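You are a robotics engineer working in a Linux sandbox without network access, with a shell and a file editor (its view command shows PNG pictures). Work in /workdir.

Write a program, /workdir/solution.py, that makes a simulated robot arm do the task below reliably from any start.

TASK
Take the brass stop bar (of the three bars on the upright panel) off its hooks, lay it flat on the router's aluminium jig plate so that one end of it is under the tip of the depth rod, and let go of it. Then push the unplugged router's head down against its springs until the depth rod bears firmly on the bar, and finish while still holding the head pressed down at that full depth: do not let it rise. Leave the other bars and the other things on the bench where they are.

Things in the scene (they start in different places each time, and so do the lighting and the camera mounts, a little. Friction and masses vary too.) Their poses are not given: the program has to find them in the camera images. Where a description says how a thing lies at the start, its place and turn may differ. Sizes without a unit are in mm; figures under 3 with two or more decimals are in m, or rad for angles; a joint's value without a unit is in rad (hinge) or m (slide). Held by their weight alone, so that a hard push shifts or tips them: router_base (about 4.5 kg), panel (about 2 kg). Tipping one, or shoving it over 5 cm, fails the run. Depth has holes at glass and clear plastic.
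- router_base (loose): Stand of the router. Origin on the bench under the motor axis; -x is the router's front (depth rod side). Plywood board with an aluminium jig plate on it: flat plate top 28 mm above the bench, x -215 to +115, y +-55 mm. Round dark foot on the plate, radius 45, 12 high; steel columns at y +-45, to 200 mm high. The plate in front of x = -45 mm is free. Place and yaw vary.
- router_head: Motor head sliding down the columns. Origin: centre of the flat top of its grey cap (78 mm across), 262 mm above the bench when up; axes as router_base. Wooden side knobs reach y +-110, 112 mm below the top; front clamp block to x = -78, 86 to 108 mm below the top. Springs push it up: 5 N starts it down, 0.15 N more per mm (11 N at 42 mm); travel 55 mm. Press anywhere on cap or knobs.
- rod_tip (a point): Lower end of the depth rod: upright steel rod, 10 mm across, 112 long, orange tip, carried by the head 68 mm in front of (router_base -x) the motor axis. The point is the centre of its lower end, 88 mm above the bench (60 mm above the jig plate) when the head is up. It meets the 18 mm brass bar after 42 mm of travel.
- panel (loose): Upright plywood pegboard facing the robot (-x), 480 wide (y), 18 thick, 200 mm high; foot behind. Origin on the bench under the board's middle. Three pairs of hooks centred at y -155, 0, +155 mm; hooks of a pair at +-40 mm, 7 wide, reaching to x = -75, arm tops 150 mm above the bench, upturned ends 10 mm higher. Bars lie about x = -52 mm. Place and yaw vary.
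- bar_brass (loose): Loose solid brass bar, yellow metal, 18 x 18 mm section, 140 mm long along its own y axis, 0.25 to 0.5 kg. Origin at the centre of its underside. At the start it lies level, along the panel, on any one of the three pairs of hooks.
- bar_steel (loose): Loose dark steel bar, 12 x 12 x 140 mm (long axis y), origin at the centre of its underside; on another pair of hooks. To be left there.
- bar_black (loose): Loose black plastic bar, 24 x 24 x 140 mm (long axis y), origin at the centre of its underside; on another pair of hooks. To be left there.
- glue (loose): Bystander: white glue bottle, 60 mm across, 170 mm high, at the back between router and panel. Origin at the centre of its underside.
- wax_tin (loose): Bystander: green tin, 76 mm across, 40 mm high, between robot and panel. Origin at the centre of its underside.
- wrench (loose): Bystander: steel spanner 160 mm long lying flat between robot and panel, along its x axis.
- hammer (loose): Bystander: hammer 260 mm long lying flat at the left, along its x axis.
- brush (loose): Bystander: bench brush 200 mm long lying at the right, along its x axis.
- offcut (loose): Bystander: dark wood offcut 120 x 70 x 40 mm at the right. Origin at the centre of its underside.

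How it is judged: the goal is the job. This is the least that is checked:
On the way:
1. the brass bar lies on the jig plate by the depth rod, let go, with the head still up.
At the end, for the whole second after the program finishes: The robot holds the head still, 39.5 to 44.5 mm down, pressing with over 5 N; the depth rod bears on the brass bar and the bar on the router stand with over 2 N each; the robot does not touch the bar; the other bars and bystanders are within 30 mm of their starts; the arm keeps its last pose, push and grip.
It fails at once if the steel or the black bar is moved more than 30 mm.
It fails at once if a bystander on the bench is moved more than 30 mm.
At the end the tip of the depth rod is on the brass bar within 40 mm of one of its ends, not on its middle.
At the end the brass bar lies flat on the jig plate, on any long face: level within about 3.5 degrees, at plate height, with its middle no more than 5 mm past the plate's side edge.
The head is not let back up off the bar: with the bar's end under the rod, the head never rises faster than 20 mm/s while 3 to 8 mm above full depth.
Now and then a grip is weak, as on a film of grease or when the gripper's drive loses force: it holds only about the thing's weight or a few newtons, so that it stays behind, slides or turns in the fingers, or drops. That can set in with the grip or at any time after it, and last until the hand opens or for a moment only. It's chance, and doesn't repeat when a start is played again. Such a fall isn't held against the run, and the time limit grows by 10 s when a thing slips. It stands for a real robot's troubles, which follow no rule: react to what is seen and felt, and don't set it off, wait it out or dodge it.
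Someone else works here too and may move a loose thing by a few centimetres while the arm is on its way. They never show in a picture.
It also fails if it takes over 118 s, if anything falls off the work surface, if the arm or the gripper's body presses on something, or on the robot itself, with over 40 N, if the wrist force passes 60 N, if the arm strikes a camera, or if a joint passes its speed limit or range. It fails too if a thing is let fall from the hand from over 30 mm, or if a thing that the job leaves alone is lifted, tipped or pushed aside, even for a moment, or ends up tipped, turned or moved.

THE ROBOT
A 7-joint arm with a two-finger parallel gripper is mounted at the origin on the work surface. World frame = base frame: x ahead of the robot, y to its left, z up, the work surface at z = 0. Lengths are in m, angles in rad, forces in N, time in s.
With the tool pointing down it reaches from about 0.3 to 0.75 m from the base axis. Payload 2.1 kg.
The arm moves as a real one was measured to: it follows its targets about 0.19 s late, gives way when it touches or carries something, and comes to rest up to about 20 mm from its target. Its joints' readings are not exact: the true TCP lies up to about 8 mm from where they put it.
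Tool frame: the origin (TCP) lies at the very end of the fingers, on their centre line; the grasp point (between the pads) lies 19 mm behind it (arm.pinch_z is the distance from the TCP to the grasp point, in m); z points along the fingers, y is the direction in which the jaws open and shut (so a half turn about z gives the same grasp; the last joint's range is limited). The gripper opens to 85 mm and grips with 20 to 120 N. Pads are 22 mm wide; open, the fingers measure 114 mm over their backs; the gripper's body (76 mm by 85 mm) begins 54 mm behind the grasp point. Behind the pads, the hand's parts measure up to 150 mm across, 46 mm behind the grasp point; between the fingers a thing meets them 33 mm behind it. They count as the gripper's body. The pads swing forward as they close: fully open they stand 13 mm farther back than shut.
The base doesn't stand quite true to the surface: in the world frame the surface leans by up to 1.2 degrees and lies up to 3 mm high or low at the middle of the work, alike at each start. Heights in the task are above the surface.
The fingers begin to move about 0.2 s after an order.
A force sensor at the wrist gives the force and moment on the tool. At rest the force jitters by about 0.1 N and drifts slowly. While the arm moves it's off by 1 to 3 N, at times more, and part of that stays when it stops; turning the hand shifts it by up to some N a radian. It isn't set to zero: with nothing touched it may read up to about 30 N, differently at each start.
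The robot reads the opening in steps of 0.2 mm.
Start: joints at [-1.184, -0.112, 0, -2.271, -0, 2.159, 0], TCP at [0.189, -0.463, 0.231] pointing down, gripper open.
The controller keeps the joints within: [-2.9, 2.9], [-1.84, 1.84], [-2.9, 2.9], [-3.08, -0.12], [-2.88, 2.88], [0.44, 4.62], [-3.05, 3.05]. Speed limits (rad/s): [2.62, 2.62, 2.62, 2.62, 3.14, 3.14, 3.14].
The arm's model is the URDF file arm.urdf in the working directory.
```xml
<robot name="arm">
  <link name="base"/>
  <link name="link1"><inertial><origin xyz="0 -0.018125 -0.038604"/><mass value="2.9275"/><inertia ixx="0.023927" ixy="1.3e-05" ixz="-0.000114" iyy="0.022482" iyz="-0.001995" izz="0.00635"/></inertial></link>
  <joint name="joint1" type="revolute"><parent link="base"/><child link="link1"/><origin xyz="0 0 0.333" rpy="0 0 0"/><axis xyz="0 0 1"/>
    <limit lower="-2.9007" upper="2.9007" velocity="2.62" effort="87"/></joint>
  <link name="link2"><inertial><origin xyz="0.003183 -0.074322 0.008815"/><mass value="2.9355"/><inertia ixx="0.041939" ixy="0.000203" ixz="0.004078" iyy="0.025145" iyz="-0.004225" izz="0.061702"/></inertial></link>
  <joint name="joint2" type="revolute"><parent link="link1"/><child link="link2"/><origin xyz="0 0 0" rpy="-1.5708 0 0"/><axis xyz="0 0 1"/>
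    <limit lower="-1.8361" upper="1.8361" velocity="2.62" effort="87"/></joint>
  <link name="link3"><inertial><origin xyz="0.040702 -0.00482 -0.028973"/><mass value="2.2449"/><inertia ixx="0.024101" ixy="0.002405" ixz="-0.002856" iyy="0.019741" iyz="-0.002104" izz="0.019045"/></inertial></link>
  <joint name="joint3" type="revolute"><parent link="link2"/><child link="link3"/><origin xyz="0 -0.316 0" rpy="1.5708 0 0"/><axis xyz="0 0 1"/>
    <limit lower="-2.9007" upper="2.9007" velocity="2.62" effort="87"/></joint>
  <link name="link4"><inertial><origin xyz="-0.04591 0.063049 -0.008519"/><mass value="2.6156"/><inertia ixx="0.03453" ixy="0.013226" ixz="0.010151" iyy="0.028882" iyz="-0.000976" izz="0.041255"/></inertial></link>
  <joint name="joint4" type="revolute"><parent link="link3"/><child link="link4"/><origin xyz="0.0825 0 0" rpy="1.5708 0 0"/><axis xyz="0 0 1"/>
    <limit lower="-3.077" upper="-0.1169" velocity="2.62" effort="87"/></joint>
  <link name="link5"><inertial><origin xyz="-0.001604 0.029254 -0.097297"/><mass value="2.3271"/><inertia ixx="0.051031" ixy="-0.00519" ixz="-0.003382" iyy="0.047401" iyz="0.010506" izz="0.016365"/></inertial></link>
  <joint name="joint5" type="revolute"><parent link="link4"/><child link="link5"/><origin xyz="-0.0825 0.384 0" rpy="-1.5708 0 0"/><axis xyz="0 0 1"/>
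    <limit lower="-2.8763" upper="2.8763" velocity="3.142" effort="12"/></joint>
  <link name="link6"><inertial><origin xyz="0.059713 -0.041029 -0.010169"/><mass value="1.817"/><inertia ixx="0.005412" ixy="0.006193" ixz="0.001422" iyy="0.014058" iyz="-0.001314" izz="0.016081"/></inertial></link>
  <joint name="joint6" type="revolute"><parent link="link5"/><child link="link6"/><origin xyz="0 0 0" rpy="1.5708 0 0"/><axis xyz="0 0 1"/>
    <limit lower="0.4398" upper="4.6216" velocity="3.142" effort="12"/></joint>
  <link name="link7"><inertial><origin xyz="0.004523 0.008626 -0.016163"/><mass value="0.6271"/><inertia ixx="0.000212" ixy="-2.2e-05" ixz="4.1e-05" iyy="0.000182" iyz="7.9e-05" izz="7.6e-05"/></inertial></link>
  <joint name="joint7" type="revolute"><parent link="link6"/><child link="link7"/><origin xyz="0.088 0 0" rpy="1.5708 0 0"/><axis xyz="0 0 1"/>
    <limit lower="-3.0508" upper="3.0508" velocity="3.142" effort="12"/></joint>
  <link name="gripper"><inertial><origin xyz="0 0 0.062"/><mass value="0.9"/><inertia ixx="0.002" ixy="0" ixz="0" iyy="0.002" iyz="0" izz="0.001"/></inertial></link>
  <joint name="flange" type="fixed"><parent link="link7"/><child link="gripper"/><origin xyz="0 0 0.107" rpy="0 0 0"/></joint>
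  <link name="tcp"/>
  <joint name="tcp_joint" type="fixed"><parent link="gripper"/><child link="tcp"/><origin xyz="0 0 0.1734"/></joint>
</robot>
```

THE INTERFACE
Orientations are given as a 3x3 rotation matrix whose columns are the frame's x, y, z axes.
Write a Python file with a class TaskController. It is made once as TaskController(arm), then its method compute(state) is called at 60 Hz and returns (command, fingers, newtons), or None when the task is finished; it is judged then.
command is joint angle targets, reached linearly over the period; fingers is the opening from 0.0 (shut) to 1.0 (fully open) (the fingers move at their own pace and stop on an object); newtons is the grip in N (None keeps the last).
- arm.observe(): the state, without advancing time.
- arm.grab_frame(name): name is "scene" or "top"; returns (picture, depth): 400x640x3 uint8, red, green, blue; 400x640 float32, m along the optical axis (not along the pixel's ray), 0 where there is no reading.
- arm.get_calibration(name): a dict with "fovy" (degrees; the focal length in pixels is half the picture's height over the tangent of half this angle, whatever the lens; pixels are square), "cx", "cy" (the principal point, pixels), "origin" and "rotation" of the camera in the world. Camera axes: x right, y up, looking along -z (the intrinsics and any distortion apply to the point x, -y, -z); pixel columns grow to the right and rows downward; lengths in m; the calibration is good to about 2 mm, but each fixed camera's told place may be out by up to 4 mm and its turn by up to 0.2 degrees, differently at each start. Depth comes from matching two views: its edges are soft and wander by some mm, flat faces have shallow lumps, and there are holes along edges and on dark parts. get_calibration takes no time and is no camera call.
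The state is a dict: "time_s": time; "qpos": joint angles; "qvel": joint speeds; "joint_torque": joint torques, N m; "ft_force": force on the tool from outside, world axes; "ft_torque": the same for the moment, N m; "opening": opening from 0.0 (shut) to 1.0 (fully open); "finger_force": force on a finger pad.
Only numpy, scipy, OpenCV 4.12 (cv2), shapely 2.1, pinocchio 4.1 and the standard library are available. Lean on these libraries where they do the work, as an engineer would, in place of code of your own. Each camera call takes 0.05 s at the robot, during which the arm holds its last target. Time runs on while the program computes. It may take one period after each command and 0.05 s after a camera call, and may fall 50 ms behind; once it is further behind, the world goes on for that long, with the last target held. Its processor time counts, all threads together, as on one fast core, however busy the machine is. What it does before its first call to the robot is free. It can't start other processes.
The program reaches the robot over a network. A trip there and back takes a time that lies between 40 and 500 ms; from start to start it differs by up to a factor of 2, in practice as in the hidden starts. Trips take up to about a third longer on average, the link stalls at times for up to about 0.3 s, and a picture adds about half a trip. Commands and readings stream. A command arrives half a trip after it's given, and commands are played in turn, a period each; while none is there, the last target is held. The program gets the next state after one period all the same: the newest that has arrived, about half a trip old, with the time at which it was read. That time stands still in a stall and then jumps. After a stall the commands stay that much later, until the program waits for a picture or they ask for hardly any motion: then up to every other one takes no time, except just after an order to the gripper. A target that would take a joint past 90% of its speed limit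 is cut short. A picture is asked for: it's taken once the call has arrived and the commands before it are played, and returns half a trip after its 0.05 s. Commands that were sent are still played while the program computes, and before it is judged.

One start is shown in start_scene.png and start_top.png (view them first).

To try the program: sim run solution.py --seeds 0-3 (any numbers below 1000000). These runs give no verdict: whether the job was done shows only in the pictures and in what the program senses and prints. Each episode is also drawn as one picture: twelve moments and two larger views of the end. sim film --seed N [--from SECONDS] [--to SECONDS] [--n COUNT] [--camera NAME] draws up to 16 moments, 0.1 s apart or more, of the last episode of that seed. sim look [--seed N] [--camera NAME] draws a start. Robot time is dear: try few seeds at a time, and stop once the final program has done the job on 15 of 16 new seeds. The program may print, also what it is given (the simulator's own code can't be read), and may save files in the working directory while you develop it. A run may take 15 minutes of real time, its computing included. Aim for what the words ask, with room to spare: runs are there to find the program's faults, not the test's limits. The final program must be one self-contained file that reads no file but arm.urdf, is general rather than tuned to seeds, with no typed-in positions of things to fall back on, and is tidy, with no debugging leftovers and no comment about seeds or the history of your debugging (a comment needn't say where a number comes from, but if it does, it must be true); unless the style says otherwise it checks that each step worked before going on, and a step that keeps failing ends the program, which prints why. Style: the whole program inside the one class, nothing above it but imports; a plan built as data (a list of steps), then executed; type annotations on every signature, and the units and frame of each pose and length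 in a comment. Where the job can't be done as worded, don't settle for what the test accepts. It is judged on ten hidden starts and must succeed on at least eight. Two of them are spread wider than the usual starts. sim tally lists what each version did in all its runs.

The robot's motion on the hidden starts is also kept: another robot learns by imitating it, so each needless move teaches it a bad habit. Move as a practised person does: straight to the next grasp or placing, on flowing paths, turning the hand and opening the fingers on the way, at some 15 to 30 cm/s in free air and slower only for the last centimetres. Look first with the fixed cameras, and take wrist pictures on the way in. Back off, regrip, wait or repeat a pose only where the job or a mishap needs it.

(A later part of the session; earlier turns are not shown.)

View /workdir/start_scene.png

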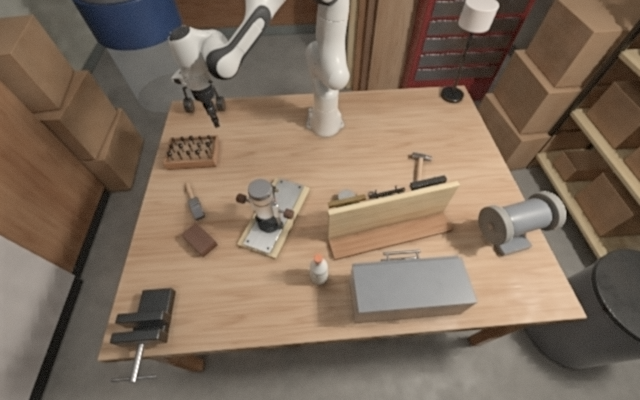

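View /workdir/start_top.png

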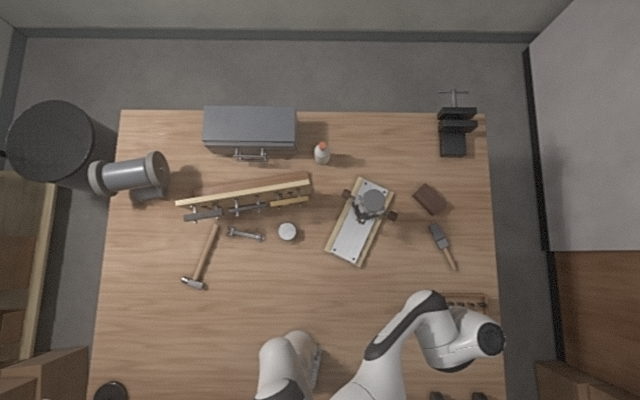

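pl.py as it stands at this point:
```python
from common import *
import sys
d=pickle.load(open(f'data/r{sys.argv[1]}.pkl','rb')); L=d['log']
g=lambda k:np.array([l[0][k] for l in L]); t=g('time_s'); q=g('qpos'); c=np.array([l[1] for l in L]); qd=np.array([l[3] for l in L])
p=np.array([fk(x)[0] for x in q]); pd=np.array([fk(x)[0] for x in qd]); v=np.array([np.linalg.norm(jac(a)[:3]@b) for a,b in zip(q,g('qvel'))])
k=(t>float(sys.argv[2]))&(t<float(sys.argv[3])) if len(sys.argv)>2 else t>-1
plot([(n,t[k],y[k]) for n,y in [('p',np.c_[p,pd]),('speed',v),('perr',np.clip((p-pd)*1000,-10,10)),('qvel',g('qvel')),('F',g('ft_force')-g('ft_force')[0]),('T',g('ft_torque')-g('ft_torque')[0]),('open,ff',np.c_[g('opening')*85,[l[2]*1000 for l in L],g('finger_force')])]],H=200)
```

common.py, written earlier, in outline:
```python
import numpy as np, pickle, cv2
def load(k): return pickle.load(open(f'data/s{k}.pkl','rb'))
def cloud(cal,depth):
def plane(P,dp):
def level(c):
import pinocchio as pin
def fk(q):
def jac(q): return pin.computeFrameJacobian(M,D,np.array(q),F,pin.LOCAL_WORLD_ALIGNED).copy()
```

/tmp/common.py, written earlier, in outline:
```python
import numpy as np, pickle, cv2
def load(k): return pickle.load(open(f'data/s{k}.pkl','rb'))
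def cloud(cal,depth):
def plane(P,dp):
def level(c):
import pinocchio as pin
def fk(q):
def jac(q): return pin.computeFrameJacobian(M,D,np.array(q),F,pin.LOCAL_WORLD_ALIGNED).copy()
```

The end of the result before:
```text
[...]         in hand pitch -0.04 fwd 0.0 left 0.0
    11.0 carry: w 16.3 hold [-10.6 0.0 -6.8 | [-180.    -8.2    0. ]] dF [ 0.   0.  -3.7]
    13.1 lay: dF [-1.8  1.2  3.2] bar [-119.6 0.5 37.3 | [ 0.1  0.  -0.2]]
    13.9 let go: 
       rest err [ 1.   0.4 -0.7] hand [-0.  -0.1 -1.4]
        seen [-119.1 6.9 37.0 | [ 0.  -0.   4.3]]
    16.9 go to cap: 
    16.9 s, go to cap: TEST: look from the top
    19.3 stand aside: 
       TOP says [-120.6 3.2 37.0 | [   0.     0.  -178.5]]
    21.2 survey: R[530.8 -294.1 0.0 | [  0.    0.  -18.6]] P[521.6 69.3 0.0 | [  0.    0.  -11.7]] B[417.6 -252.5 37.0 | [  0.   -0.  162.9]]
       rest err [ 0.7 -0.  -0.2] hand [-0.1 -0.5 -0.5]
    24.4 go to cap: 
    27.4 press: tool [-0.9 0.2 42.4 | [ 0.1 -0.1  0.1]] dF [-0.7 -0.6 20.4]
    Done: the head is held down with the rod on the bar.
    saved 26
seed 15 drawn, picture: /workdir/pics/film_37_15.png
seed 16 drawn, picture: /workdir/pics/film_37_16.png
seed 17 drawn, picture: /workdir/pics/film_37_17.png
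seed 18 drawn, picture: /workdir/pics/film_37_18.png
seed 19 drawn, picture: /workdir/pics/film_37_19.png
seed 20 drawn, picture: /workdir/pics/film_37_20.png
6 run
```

```bash
cd /workdir; sim film --seed 18 --from 7.6 --to 8.7 --n 12 --camera scene; python3 pl.py 24 6.5 9.5; python3 - <<'E'
from common import *
np.set_printoptions(suppress=True,precision=2,linewidth=200)
L=pickle.load(open('data/r27.pkl','rb'))['log']
for l in L[::60]:
    if l[0]['time_s']>17: print('%.1f'%l[0]['time_s'],l[5],l[0]['qpos'],l[3],fk(l[0]['qpos'])[0])
E
```

View /workdir/v.png

```text
picture: /workdir/pics/part_1_18.png
17.6 reach [-0.35 -0.52 -0.   -3.04  0.06  2.63 -0.22] [-0.37 -0.3  -0.   -3.04  0.12  2.84 -0.29] [ 0.31 -0.11  0.12]
19.1 grasp [-0.36 -0.17 -0.   -3.02  0.18  2.96 -0.35] [-0.31 -0.07 -0.   -3.01  0.32  3.07 -0.45] [ 0.31 -0.12  0.05]
20.1 grasp [-0.26 -0.01 -0.   -2.99  0.5   3.1  -0.58] [-0.24  0.02 -0.   -2.97  0.6   3.12 -0.65] [ 0.32 -0.12  0.02]
21.1 carry [-0.23  0.02 -0.   -2.97  0.62  3.12 -0.67] [-0.24  0.01 -0.   -2.98  0.59  3.11 -0.64] [ 0.32 -0.12  0.01]
22.1 carry [-0.36 -0.28 -0.   -2.98  0.07  2.84 -0.17] [-0.34 -0.27 -0.   -2.9  -0.01  2.76  0.08] [ 0.34 -0.13  0.08]
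24.1 reach [-0.33 -0.28 -0.   -2.89 -0.01  2.74  0.1 ] [-0.34 -0.28 -0.   -2.9  -0.01  2.76  0.08] [ 0.36 -0.12  0.1 ]
25.1 reach [-0.38 -0.49 -0.   -3.01  0.06  2.64 -0.19] [-0.39 -0.37 -0.   -3.04  0.13  2.76 -0.41] [ 0.32 -0.12  0.12]
26.6 grasp [-0.37 -0.27 -0.   -3.04  0.18  2.86 -0.45] [-0.31 -0.1  -0.   -3.02  0.37  3.04 -0.58] [ 0.3  -0.12  0.06]
27.6 grasp [-0.26 -0.04 -0.   -3.    0.55  3.08 -0.72] [-0.23 -0.   -0.   -2.98  0.66  3.1  -0.8 ] [ 0.31 -0.12  0.02]
28.6 grasp [-0.22  0.01 -0.   -2.97  0.73  3.1  -0.85] [-0.22  0.01 -0.   -2.97  0.73  3.1  -0.85] [ 0.31 -0.12  0.01]
29.6 carry [-0.27 -0.07 -0.   -3.01  0.49  3.07 -0.67] [-0.36 -0.36 -0.   -3.04  0.11  2.77 -0.32] [ 0.31 -0.12  0.03]
30.5 survey [-0.34 -0.45 -0.   -3.04  0.07  2.72 -0.2 ] [-0.35 -0.42 -0.   -3.04  0.07  2.74 -0.21] [ 0.31 -0.11  0.1 ]
32.5 reach [-0.38 -0.57 -0.   -3.04  0.06  2.54 -0.25] [-0.45 -0.48 -0.   -3.04  0.12  2.52 -0.49] [ 0.29 -0.11  0.12]
34.0 grasp [-0.45 -0.35 -0.   -3.04  0.15  2.63 -0.53] [-0.42 -0.2  -0.   -3.04  0.25  2.8  -0.6 ] [ 0.26 -0.11  0.07]
35.0 grasp [-0.39 -0.14 -0.   -3.03  0.42  2.87 -0.74] [-0.37 -0.12 -0.   -3.04  0.55  2.9  -0.85] [ 0.27 -0.12  0.02]
36.0 grasp [-0.34 -0.11 -0.   -3.03  0.71  2.93 -0.98] [-0.31 -0.1  -0.   -3.04  0.84  2.96 -1.08] [ 0.27 -0.12  0.02]
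37.0 grasp [-0.27 -0.09 -0.   -3.03  0.99  2.99 -1.2 ] [-0.22 -0.08 -0.   -3.04  1.12  3.04 -1.27] [ 0.27 -0.11  0.01]
38.0 grasp [-0.16 -0.07 -0.   -3.03  1.28  3.09 -1.37] [-0.12 -0.06 -0.   -3.04  1.3   3.13 -1.36] [ 0.27 -0.11  0.02]
39.0 grasp [-0.13 -0.05 -0.   -3.03  1.23  3.12 -1.3 ] [-0.13 -0.05 -0.   -3.04  1.23  3.12 -1.3 ] [ 0.27 -0.11  0.01]
40.0 carry [-0.09 -0.09 -0.   -3.03  1.47  3.14 -1.5 ] [ 0.02 -0.24 -0.   -3.02  1.98  3.29 -1.9 ] [ 0.27 -0.11  0.02]
41.0 carry [-0.12 -0.17 -0.   -2.83  2.64  3.36 -2.69] [-0.18 -0.14 -0.   -2.63  2.84  3.6  -3.01] [ 0.27 -0.11  0.07]
42.0 carry [-0.09 -0.05 -0.   -2.41  2.84  3.78 -2.43] [-0.1   0.11 -0.   -2.28  2.84  3.75 -2.42] [ 0.35 -0.1   0.16]
43.6 lay [-0.12  0.15 -0.   -2.29  2.83  3.69 -2.43] [-0.24  0.3  -0.   -2.25  2.84  3.58 -2.53] [ 0.39 -0.12  0.11]
45.0 let go [-0.27  0.39 -0.   -2.14  2.84  3.59 -2.56] [-0.27  0.39 -0.   -2.14  2.84  3.59 -2.56] [ 0.42 -0.18  0.04]
46.0 go to cap [-0.27  0.39 -0.   -2.14  2.84  3.59 -2.56] [-0.25  0.26 -0.   -2.15  2.84  3.71 -2.56] [ 0.42 -0.18  0.04]
47.0 go to cap [-0.21  0.12 -0.   -1.9   2.84  4.16 -2.62] [-0.25  0.35 -0.   -1.43  2.84  4.48 -2.74] [ 0.42 -0.18  0.27]
48.6 stand aside [-0.31  0.8  -0.   -0.78  2.84  4.58 -2.85] [-0.31  0.8  -0.   -0.78  2.84  4.58 -2.85] [ 0.56 -0.27  0.29]
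49.6 stand aside [-0.23  0.58 -0.   -1.05  2.83  4.51 -2.76] [-0.07  0.23 -0.   -1.62  2.84  4.33 -2.82] [ 0.55 -0.22  0.34]
50.6 stand aside [ 0.29 -0.01 -0.   -2.    2.84  4.26 -3.  ] [ 0.52 -0.08 -0.   -2.11  2.84  4.26 -3.01] [0.4  0.03 0.3 ]
52.5 go to cap [ 0.57 -0.09 -0.   -2.12  2.84  4.25 -3.01] [ 0.57 -0.09 -0.   -2.11  2.84  4.26 -3.01] [0.35 0.12 0.29]
53.6 go to cap [ 0.31 -0.05 -0.   -1.97  2.84  4.32 -3.01] [ 0.06  0.16 -0.   -1.72  2.84  4.4  -3.01] [0.39 0.04 0.33]
54.5 go to cap [-0.18  0.54 -0.   -1.16  2.84  4.57 -2.87] [-0.29  0.74 -0.   -0.86  2.84  4.58 -2.83] [ 0.52 -0.18  0.33]
56.0 press [-0.31  0.81 -0.   -0.79  2.84  4.57 -2.84] [-0.3   0.8  -0.   -0.85  2.84  4.53 -2.83] [ 0.56 -0.27  0.29]
57.0 press [-0.3   0.89 -0.   -0.74  2.84  4.58 -2.84] [-0.3   0.93 -0.   -0.73  2.84  4.58 -2.83] [ 0.57 -0.27  0.25]
58.0 press [-0.3   0.95 -0.   -0.72  2.84  4.58 -2.83] [-0.3   0.95 -0.   -0.73  2.84  4.58 -2.83] [ 0.57 -0.27  0.23]
```

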